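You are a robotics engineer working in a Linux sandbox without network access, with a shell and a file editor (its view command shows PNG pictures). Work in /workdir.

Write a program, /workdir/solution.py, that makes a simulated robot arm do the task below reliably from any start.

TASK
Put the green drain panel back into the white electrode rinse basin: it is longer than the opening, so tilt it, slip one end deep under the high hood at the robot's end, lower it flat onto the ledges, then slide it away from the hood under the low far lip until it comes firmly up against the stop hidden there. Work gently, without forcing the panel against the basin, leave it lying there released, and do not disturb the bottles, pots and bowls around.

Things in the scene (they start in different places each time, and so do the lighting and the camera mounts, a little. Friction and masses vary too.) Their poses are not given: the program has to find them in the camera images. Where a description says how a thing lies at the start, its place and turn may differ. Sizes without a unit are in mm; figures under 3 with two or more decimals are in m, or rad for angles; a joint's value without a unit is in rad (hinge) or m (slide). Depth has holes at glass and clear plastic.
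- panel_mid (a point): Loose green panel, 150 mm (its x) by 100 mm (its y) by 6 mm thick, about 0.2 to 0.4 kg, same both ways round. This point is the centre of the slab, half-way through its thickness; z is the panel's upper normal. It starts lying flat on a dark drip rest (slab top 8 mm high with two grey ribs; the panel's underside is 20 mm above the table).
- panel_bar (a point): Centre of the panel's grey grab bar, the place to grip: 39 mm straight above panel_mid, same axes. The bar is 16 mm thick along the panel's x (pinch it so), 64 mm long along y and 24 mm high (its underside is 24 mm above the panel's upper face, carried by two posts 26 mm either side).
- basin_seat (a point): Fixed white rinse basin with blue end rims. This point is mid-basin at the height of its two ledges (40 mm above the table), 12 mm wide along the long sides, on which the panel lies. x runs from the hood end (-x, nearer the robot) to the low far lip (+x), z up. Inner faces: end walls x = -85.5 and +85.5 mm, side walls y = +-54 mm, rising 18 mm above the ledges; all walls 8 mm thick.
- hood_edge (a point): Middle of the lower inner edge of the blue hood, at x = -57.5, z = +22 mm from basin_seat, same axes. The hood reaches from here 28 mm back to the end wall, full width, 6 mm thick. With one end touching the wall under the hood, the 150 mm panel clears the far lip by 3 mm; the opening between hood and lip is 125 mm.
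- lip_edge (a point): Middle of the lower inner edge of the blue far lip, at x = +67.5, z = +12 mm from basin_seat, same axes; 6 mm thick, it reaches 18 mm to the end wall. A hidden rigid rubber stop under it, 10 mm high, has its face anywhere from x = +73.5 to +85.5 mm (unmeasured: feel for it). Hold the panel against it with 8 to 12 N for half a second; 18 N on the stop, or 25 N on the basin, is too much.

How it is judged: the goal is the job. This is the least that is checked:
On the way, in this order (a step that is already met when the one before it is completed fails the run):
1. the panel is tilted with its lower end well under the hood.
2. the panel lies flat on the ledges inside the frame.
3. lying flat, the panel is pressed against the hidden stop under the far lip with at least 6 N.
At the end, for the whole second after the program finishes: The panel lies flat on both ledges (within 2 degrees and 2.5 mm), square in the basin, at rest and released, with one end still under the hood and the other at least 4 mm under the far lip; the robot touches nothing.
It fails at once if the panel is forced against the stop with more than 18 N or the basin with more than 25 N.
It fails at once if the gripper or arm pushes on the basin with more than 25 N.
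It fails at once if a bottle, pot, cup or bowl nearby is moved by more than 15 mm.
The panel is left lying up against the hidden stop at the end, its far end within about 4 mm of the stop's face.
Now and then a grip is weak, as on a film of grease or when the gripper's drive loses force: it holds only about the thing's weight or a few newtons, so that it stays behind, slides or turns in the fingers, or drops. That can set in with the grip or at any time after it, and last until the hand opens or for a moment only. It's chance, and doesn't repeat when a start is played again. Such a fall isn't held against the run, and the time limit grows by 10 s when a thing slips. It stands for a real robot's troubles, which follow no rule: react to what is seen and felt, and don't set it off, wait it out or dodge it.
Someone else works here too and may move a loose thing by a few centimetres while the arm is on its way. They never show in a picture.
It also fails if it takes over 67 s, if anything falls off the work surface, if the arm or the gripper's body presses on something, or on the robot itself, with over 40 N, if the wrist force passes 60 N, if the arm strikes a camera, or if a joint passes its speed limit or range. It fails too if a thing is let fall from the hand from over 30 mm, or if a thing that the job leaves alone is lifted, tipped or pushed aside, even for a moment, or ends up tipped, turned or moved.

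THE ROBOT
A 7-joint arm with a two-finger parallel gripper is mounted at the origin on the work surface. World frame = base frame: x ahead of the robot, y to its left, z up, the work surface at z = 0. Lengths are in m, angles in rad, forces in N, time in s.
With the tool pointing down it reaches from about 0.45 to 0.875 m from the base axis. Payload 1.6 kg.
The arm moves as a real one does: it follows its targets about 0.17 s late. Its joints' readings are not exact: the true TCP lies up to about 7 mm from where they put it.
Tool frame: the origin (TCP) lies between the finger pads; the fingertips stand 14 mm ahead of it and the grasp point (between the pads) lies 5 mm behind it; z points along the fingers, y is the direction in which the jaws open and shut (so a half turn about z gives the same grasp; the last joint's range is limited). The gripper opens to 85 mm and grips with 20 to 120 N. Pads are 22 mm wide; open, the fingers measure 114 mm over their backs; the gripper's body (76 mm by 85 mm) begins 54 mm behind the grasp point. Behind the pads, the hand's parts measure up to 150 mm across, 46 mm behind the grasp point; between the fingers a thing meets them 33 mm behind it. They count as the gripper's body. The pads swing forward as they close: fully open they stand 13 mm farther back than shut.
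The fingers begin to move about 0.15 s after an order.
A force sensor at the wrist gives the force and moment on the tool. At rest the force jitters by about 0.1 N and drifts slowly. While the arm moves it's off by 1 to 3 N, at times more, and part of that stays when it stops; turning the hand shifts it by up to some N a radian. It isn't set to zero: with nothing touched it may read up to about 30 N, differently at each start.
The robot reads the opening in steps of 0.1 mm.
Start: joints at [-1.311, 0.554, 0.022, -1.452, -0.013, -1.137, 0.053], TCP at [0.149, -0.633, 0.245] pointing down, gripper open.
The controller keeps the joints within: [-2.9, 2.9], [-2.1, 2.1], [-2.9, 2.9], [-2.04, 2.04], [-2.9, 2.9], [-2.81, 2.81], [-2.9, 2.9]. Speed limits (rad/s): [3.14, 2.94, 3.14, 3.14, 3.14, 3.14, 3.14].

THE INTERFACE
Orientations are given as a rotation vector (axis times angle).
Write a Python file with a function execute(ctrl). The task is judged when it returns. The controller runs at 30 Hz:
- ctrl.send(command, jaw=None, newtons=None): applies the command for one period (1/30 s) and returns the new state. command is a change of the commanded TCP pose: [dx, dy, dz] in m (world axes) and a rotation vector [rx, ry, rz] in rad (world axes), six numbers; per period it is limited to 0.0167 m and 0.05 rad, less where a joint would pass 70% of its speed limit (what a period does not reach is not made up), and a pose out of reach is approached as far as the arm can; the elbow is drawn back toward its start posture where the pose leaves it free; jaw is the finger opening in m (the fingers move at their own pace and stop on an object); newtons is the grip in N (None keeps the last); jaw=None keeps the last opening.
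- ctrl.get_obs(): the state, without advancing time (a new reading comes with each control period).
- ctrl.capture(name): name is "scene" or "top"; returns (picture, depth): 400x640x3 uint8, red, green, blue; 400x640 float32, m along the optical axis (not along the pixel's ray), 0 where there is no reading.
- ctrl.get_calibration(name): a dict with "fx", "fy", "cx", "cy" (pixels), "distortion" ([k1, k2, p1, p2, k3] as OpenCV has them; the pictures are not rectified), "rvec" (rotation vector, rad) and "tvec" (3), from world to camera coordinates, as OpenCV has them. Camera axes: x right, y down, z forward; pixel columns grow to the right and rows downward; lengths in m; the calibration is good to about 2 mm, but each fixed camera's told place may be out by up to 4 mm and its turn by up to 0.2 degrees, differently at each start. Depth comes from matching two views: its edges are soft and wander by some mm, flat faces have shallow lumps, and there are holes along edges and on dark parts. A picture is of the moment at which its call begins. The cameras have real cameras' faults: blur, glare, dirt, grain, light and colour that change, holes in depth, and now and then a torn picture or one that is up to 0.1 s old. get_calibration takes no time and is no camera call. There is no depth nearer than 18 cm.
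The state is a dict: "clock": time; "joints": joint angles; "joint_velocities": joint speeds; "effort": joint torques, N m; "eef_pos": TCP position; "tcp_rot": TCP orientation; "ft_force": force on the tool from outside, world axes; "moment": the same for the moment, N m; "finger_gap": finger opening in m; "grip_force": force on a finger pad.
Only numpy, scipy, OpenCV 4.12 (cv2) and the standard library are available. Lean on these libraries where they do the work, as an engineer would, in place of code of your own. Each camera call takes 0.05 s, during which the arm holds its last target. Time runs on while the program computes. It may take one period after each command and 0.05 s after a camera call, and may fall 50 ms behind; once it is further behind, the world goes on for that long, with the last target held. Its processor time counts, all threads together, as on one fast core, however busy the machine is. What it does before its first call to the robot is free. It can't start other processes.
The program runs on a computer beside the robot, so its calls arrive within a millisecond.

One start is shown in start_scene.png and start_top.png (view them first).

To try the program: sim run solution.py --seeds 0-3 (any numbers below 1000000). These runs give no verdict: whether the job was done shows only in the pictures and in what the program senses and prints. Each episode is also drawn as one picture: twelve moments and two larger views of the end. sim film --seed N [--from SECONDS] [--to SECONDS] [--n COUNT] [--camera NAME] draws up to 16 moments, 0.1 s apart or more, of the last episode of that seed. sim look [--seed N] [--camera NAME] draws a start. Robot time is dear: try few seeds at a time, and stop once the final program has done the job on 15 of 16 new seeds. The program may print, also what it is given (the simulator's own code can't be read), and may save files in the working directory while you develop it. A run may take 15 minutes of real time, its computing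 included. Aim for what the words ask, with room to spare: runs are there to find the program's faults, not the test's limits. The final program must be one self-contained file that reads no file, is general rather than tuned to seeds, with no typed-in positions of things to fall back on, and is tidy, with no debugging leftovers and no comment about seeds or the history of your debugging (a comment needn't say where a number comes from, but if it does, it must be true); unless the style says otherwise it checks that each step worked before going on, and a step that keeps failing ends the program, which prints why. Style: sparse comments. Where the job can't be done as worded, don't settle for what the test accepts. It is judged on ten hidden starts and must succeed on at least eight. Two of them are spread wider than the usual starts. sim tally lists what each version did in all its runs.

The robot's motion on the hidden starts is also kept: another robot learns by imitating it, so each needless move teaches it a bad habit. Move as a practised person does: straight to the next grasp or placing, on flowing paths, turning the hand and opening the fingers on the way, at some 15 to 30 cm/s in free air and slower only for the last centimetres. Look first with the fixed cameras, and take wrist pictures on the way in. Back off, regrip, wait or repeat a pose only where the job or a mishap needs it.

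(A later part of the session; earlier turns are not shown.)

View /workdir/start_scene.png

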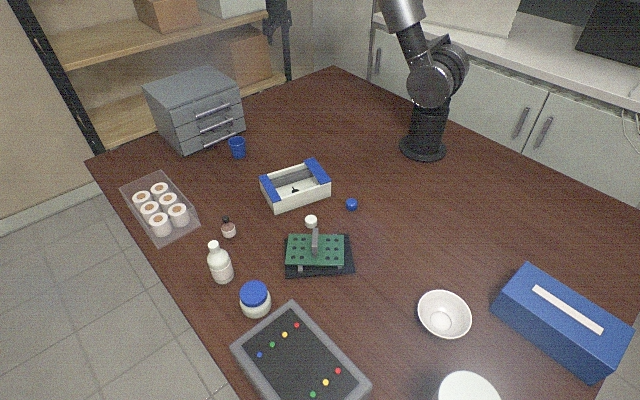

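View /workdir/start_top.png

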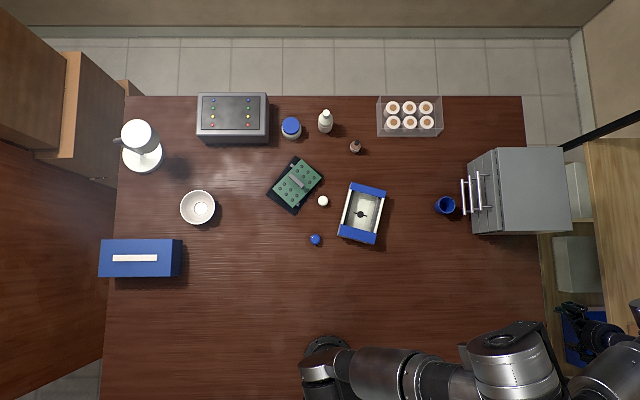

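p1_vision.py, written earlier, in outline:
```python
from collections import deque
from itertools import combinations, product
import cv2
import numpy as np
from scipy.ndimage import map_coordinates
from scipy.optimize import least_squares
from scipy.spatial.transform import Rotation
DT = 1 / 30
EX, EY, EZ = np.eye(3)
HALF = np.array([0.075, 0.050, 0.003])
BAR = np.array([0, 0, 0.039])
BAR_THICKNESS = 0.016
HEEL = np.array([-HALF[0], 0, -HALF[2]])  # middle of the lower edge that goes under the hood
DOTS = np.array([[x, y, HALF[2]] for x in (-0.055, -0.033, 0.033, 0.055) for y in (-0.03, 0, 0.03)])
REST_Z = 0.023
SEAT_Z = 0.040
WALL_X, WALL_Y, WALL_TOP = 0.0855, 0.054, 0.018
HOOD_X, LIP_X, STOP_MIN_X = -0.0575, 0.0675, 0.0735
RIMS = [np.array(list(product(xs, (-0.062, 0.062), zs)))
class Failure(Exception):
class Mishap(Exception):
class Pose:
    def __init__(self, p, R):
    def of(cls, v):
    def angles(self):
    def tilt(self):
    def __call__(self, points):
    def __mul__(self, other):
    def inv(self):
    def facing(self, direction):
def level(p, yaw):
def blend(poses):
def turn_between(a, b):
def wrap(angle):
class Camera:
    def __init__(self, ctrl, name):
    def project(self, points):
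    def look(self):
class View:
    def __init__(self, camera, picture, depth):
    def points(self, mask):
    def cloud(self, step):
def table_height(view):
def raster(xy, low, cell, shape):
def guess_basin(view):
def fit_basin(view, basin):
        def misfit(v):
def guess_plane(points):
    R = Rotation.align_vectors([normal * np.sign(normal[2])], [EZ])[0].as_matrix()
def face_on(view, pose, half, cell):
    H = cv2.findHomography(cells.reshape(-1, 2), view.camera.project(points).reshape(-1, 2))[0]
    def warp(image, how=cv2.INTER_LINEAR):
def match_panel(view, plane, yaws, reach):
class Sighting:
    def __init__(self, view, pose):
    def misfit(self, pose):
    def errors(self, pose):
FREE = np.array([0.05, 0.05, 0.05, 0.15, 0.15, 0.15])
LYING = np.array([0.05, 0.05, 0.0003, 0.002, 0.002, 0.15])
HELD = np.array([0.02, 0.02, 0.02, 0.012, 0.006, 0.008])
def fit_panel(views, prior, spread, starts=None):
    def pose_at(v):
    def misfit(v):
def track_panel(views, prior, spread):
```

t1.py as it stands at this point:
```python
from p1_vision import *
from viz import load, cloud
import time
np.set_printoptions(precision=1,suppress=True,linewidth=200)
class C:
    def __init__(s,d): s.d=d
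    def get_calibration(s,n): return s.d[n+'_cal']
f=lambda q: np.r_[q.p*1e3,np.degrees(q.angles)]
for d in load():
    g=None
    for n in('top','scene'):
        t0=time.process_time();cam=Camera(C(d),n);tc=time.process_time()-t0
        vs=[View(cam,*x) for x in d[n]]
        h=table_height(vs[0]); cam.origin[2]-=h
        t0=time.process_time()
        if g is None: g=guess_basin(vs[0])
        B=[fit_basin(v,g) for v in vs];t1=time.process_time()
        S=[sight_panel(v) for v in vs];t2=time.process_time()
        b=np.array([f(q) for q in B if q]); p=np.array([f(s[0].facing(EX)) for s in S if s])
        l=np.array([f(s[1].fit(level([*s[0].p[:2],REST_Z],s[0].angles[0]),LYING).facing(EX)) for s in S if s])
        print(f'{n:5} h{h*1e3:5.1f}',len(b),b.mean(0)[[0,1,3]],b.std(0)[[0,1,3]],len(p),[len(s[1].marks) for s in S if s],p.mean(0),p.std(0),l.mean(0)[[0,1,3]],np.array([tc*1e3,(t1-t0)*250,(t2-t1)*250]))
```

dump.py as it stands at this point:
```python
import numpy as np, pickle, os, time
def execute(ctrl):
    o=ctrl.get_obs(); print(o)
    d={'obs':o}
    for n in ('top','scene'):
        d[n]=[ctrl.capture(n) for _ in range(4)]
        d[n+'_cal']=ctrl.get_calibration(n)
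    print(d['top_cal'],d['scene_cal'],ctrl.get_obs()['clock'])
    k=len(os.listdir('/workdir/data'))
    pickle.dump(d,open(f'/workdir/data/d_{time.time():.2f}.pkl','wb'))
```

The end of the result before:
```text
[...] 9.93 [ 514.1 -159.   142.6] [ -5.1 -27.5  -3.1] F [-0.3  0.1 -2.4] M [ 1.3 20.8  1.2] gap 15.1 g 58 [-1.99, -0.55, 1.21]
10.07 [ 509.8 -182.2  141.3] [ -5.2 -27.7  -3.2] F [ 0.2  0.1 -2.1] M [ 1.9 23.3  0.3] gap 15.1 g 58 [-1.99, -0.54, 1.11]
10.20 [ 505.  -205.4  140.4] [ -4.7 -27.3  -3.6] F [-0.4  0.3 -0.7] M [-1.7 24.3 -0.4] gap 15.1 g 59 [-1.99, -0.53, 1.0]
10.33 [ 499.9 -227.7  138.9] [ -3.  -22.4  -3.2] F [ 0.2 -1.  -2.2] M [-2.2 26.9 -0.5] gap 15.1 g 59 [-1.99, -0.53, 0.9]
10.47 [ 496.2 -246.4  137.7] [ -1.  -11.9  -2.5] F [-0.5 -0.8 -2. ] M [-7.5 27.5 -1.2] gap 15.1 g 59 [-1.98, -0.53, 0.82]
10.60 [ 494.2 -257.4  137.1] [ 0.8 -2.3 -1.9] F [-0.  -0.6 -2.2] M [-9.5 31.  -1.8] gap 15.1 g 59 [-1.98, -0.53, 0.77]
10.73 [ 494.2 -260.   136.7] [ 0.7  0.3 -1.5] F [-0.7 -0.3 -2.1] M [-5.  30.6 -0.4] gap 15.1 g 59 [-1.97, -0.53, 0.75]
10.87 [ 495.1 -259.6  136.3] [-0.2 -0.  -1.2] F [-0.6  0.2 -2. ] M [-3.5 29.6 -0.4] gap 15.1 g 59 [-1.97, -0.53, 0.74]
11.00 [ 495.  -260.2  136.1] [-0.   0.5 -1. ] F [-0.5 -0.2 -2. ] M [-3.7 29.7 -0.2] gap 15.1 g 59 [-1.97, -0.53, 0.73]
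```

```bash
cd /workdir; cat > fk.py <<'E'
import pickle,numpy as np,itertools,glob
from scipy.spatial.transform import Rotation as R
from scipy.optimize import least_squares
np.set_printoptions(precision=4,suppress=True,linewidth=200)
r=sum([pickle.load(open(f,'rb'))['rows'][::3] for f in glob.glob('data/r_*.pkl')[:6]],[])
q=np.array([o['joints'] for _,_,o in r]);p=np.array([o['eef_pos'] for _,_,o in r]);Rt=R.from_rotvec([o['tcp_rot'] for _,_,o in r])
print(q.min(0),q.max(0))
def chain(s):
    out=[];c=R.identity(len(q))
    for i,a in enumerate('zyzyzyz'):
        c=c*R.from_euler(a,s[i]*q[:,i]); out.append(c)
    return out
best=min(((lambda d:(d*d.mean().inv()).magnitude().std()+(d*d.mean().inv()).magnitude().mean())(chain(s)[-1].inv()*Rt),s) for s in itertools.product([1,-1],repeat=7)); print(best)
c=chain(best[1]); print((c[-1].inv()*Rt).mean().as_rotvec())
A=np.concatenate([np.tile(np.eye(3)[:,2:],(len(q),1,1)),c[2].as_matrix()[:,:,[0,2]],c[4].as_matrix()[:,:,[0,2]],c[6].as_matrix()[:,:,2:]],2).reshape(-1,6)
x=np.linalg.lstsq(A,p.ravel(),rcond=None)[0]; print(x,np.abs(A@x-p.ravel()).max())
E
python3 fk.py
```

```text
[-1.3108  0.2245 -0.0442 -2.0099 -0.0391 -1.1366  0.0528] [ 0.2276  0.657   0.1231 -1.4525  0.2148 -0.5276  2.1331]
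(np.float64(6.345560958185684e-16), (1, 1, 1, -1, 1, -1, 1))
[ 0.     -0.      3.1414]
[ 0.2168 -0.003   0.4846 -0.0316  0.4113  0.2355] 0.028735006523160675
```

```bash
cd /workdir; cat >> fk.py <<'E'
from itertools import product
cols=[(-1,2)]+[(i,a) for i in range(7) for a in range(3)]
def fit(cols):
    A=np.stack([np.tile(np.eye(3)[a],(len(q),1)) if i<0 else c[i].as_matrix()[:,:,a] for i,a in cols],2).reshape(-1,len(cols))
    x=np.linalg.lstsq(A,p.ravel(),rcond=None)[0]; print(dict(zip(cols,x.round(4).tolist())),np.abs(A@x-p.ravel()).max())
fit([(-1,2),(0,0),(0,1),(1,0),(2,0),(2,1),(2,2),(3,0),(4,0),(4,1),(4,2),(5,0),(6,0),(6,1),(6,2)])
E
python3 fk.py | tail -1
```

```text
{(-1, 2): 0.281, (0, 0): -0.0, (0, 1): 0.0827, (1, 0): 0.0, (2, 0): -0.0, (2, 1): -0.0644, (2, 2): 0.5116, (3, 0): 0.0, (4, 0): 0.0, (4, 1): -0.0459, (4, 2): 0.4173, (5, 0): -0.0, (6, 0): -0.0, (6, 1): 0.0, (6, 2): 0.2945} 1.2212453270876722e-15
```

```bash
cd /workdir; cat > x2.py <<'E'

def execute(ctrl):
    np.set_printoptions(precision=2,suppress=True,linewidth=200)
    arm=Arm(ctrl); P=Path(arm)
    def to(goal,T,k=99):
        P.add(np.array(goal)-P.goal,T)
        i=0
        while P.remaining>0:
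            P.step(); i+=1
            if i%k==0: print(P.at(P.time-.17)[:3]*1e3,(P.actual-P.at(P.time-.17))*[1e3,1e3,1e3,57,57,57],arm.obs['joints'])
        arm.hold(.5); print('end',(P.actual-P.goal)*[1e3,1e3,1e3,57,57,57],arm.obs['joints'])
    to([.58,-.1,.24,0,0,0],2.5); to([.58,-.1,.15,0,-.26,0],1)
    to([.42,-.1,.15,0,-.26,0],3,6); arm.hold(1); to([.58,-.1,.15,0,-.26,0],1.5,6)
E
cat p1_vision.py p2_arm.py x2.py logw.py > exp.py; sim run exp.py --seeds 1
sed -i 's/range(4)/range(2)/; /print/d; s/o=ctrl.get_obs(); print(o)//' dump.py; cat > dump.py <<'E'
import pickle, time
def execute(ctrl):
    d={}
    for n in ('top','scene'):
        d[n]=[ctrl.capture(n) for _ in range(2)]
        d[n+'_cal']=ctrl.get_calibration(n)
    f=f'/workdir/data/d_{time.time():.4f}.pkl'; print(f)
    pickle.dump(d,open(f,'wb'))
E
sim run dump.py --seeds 8-39 | grep -E "^seed|pkl" | paste - - | awk '{print $2,$NF}' > seeds.txt
cat > t1.py <<'E'
from p1_vision import *
import pickle
np.set_printoptions(precision=1,suppress=True,linewidth=200)
class C:
    def __init__(s,d): s.d=d
    def get_calibration(s,n): return s.d[n+'_cal']
f=lambda q: q and np.r_[q.p*1e3,np.degrees(q.angles[0])]
for l in open('seeds.txt'):
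    s,fn=l.split(); d=pickle.load(open(fn,'rb'))
    cams=[Camera(C(d),n) for n in('top','scene')]
    vs=[View(c,*x) for c in cams for x in d[c.name]]
    for v in vs[::2]: v.camera.origin[2]-=table_height(v)
    G=[guess_basin(v) for v in vs]; g=next(x for x in G if x)
    B=[fit_basin(v,g) for v in vs]; S=[search_panel(v) for v in vs]; S=[q and q.facing(EX) for q in S]
    b=blend([q for q in B if q]); p=blend([q for q in S if q])
    w=b(np.array([-.098,0,.34]))
    print(s,''.join('x.'[q is not None] for q in G+B+S),f(b),int(np.hypot(*b.p[:2])*1e3),int(np.hypot(*w[:2])*1e3),f(p),int(np.hypot(*p.p[:2])*1e3),np.ptp([f(q) for q in B if q],axis=0),np.ptp([f(q) for q in S if q],axis=0))
E
OMP_NUM_THREADS=1 python3 t1.py
```

```text
seed 1: ran (12.4 s)
  peaks (forces smoothed over 0.04 s; joint_speed as a share of its limit): {'wrist_N': 0.93, 'joint_speed': 0.41}
  printed:
    /workdir/data/r_742992.pkl
    end [-0.4  -0.94  1.05 -0.03  0.03  0.06] [-0.45  0.41  0.44 -1.73 -0.2  -1.05 -1.51]
    end [-0.2  -0.47  0.79 -0.    0.02  0.1 ] [-0.28  0.44  0.18 -1.97 -0.09 -0.48 -1.62]
    [ 579.99 -100.    150.  ] [ 0.01 -0.5   0.83 -0.   -0.03  0.1 ] [-0.27  0.44  0.17 -1.96 -0.08 -0.48 -1.64]
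    [ 577.69 -100.    150.  ] [-0.01 -0.58  0.43 -0.   -0.    0.11] [-0.26  0.44  0.15 -1.96 -0.06 -0.48 -1.65]
    [ 568.41 -100.    150.  ] [-0.67 -0.52  0.36 -0.    0.04  0.11] [-0.25  0.43  0.13 -1.98 -0.04 -0.47 -1.68]
    [ 555.68 -100.    150.  ] [-0.31 -0.56  1.01  0.   -0.01  0.1 ] [-0.23  0.42  0.1  -2.   -0.   -0.46 -1.71]
    [ 542.88 -100.    150.  ] [-0.33 -0.56  0.94  0.   -0.    0.1 ] [-0.19  0.41  0.04 -2.02  0.05 -0.46 -1.77]
    [ 530.08 -100.    150.  ] [-0.37 -0.56  0.87 -0.    0.01  0.1 ] [-0.13  0.41 -0.04 -2.03  0.13 -0.45 -1.85]
    [ 517.28 -100.    150.  ] [ 0.42 -0.76  2.07 -0.   -0.21  0.06] [-0.06  0.41 -0.14 -2.03  0.23 -0.45 -1.94]
    [ 504.48 -100.    150.  ] [ 0.31 -0.75  2.02 -0.01 -0.19  0.06] [ 0.02  0.42 -0.25 -2.04  0.34 -0.46 -2.05]
    [ 491.68 -100.    150.  ] [ 0.22 -0.76  1.91 -0.01 -0.18  0.07] [ 0.11  0.43 -0.36 -2.04  0.46 -0.48 -2.16]
    [ 478.88 -100.    150.  ] [ 0.08 -0.75  1.79 -0.02 -0.15  0.09] [ 0.19  0.46 -0.49 -2.04  0.58 -0.5  -2.28]
    [ 466.08 -100.    150.  ] [-0.15 -0.71  1.64 -0.04 -0.11  0.13] [ 0.29  0.49 -0.62 -2.04  0.72 -0.54 -2.41]
    [ 453.28 -100.    150.  ] [-0.57 -0.58  1.39 -0.08 -0.05  0.21] [ 0.38  0.55 -0.78 -2.04  0.87 -0.6  -2.55]
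    [ 440.48 -100.    150.  ] [-1.69  0.01  0.94 -0.24  0.12  0.53] [ 0.48  0.66 -0.97 -2.04  1.06 -0.72 -2.73]
    [ 428.13 -100.    150.  ] [-0.51 -3.61 -0.33 -0.33  0.65 -0.23] [ 0.55  0.81 -1.17 -2.04  1.23 -0.88 -2.87]
    [ 420.98 -100.    150.  ] [ 6.07 -1.48  3.27 -0.02  0.28  0.08] [ 0.56  0.84 -1.21 -2.04  1.26 -0.92 -2.9 ]
    end [ 6.25 -1.51  3.86 -0.22  0.29  0.21] [ 0.56  0.84 -1.22 -2.04  1.26 -0.93 -2.9 ]
    [ 420.01 -100.    150.  ] [ 6.13 -1.47  3.67 -0.2   0.33  0.2 ] [ 0.56  0.84 -1.22 -2.04  1.26 -0.93 -2.9 ]
    [ 425.77 -100.    150.  ] [ 8.34 -1.2   4.43  0.58  0.21 -0.02] [ 0.56  0.85 -1.22 -2.02  1.26 -0.94 -2.9 ]
    [ 448.98 -100.    150.  ] [ 8.75 -1.09  4.04  0.45  0.25  0.03] [ 0.55  0.87 -1.2  -1.97  1.26 -0.95 -2.85]
    [ 480.8 -100.   150. ] [ 7.58 -1.4   3.74  0.45  0.28 -0.  ] [ 0.54  0.9  -1.19 -1.9   1.25 -0.97 -2.8 ]
    [ 512.8 -100.   150. ] [ 7.24 -1.56  3.32  0.46  0.34 -0.05] [ 0.52  0.93 -1.17 -1.83  1.24 -0.98 -2.74]
    [ 544.79 -100.    150.  ] [ 6.41 -1.03  2.66  0.48  0.47  0.03] [ 0.49  0.93 -1.12 -1.76  1.2  -0.97 -2.67]
    [ 571.03 -100.    150.  ] [ 4.29 -0.96  1.53  0.45  0.57  0.03] [ 0.46  0.92 -1.06 -1.7   1.14 -0.95 -2.61]
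    end [ 6.23 -1.5   3.85 -0.02  0.31  0.16] [ 0.4   0.81 -0.89 -1.7   0.98 -0.83 -2.48]
seed 1 drawn, picture: /workdir/pics/film_10_1.png
1 run
8: ............ [543.3 243.   40.    9.8] 595 500 [ 555.5 -263.5   23.   -17.7] 614 [0.1 0.6 0.  0.1] [1.3 2.2 0.2 0.6]
9: ............ [ 618.  -122.5   40.     9.4] 630 539 [612.2 126.4  23.  -14.8] 625 [7.5 4.5 0.  0.3] [8.  2.1 0.1 0.2]
10: ............ [617.1 163.4  40.  -12.2] 638 552 [ 450.5 -275.7   22.9   15. ] 528 [0.7 4.2 0.  0.1] [2.8 6.4 0.1 0.7]
11: x........... [540.  148.3  40.  -16.2] 559 479 [ 615.5 -177.2   22.9    1.5] 640 [2.7 1.8 0.  0.2] [4.4 0.2 0.1 0.2]
12: ............ [ 462.7 -279.5   40.   -11. ] 540 449 [552.1 235.3  23.   -0.6] 600 [0.2 2.2 0.  0. ] [0.6 1.5 0.1 0.1]
13: ............ [ 585.2 -139.4   40.    -8.3] 601 504 [543.3 222.   23.  -14.5] 586 [5.4 2.3 0.  0.2] [4.5 0.3 0.1 0.5]
14: xx.......... [ 611.3 -117.6   40.    12.4] 622 533 [477.1 127.   23.  -12.9] 493 [4.3 0.5 0.  0.2] [4.2 0.5 0.1 0.4]
15: ........xx.. [498.8 159.9  40.  -15.7] 523 445 [ 634.9 -199.7   22.9   -7.7] 665 [0.7 3.  0.  0.1] [0. 0. 0. 0.]
16: ..........xx [ 546.9 -164.6   40.    -5.2] 571 475 [465.5 305.4  22.9  32.2] 556 [2.4 8.3 0.  0.2] [0.1 0.2 0.  0. ]
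17: ............ [587.1  58.9  40.   -4.6] 590 493 [ 503.5 -155.    23.     2. ] 526 [6.7 4.8 0.  0.2] [7.7 3.3 0.  0.1]
18: ..........xx [ 540.3 -225.8   40.   -14.3] 585 488 [451.1 269.   23.1  11.9] 525 [2.3 0.4 0.  0.4] [0. 0. 0. 0.]
19: ..xx.......x [598.1 -96.   40.  -13.6] 605 508 [645.6 108.1  23.1 -26.3] 654 [5.9 2.4 0.  0.2] [5.6 1.2 0.1 0.2]
20: xx........xx [ 480.1 -209.3   40.     0.7] 523 436 [487.6  82.   23.   -8.6] 494 [0.3 3.2 0.  0.4] [0.  0.1 0.1 0.1]
21: x........... [604.6 162.   40.  -14.1] 625 542 [ 580.2 -279.8   22.9   -7.4] 644 [2.5 3.2 0.  0.2] [1.6 2.5 0.1 0.2]
22: ............ [631.  -58.   40.    5.2] 633 537 [472.9 220.   23.   27.1] 521 [5.6 1.1 0.  0.2] [5.  2.1 0.1 0.2]
23: ............ [546.4 321.1  40.  -13.4] 633 567 [ 447.2 -182.6   23.   -29.6] 483 [4.7 4.8 0.  0.2] [2.9 2.6 0.1 0. ]
24: ............ [ 586.1 -110.4   40.     0.3] 596 500 [504.6  92.2  23.  -33.7] 512 [1.1 8.  0.  0. ] [0.3 6.2 0.1 0.2]
25: ............ [626.2 151.9  40.   -4.5] 644 552 [ 482.6 -303.6   23.   -19.3] 570 [2.2 6.4 0.  0.3] [2.4 4.5 0.1 0.4]
26: ............ [549.2 192.4  40.    7.3] 581 486 [ 488.7 -132.9   23.     8.8] 506 [1.7 2.3 0.  0.2] [4.8 3.4 0.2 0.7]
27: ............ [ 479.5 -163.4   40.    -6. ] 506 411 [505.9  88.3  22.9 -31.1] 513 [0.5 6.8 0.  0. ] [1.3 6.2 0.1 0.3]
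28: ............ [566.3 178.8  40.  -16. ] 593 515 [ 516.4 -192.4   23.    45.4] 551 [1.8 0.1 0.  0.2] [2.  2.7 0.  0.2]
29: ..x......... [443.5 292.6  40.   -8.1] 531 462 [ 379.2 -222.5   23.    -3.3] 439 [3.  2.8 0.  0.2] [1.7 2.2 0.2 0.1]
30: ..........xx [503.2 169.3  40.    3.2] 530 437 [ 665.2 -100.4   23.    20.2] 672 [2.1 1.1 0.  0.2] [0. 0. 0. 0.]
31: ..........xx [ 611.2 -238.8   40.    -0.9] 656 565 [527.  136.1  23.1 -20.6] 544 [7.1 3.2 0.  0.3] [0.2 0.1 0.  0.5]
32: ............ [544.7 -57.   40.   -6.1] 547 449 [627.7 159.7  23.   23.7] 647 [3.5 9.1 0.  0.1] [2.9 6.5 0.1 0.1]
33: ............ [ 596.2 -211.6   40.    -8.5] 632 536 [446.9 147.6  23.  -23.6] 470 [2.6 0.8 0.  0. ] [3.  0.8 0.1 0.5]
34: ............ [546.3 139.9  40.    5.3] 563 467 [545.2 -65.8  23.   21.3] 549 [2.  0.5 0.  0.1] [2.7 0.4 0.1 0.2]
35: ............ [ 407.  -225.7   40.    15.3] 465 401 [636.  122.   23.    6.5] 647 [0.6 5.5 0.  0.1] [0.8 5.7 0.1 0.3]
36: ............ [523.1 199.2  40.   -3.5] 559 472 [ 589.8 -240.8   22.8    8.6] 637 [0.2 4.4 0.  0.1] [0.  5.9 0.5 0.3]
37: ..x......... [ 420.7 -231.1   40.     7. ] 479 404 [509.2 123.1  23.  -16.6] 523 [2.1 5.7 0.  0.2] [0.1 4.4 0.1 0.3]
38: ............ [478.6 108.1  40.    4.6] 490 393 [ 494.6 -337.9   23.   -20.5] 599 [3.9 5.5 0.  0.1] [3.2 6.2 0.2 0.1]
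39: ............ [ 474.3 -118.2   40.    -6.7] 488 391 [615.1 154.1  23.  -10.7] 634 [1.9 1.3 0.  0. ] [3.2 2.4 0.1 0. ]
```

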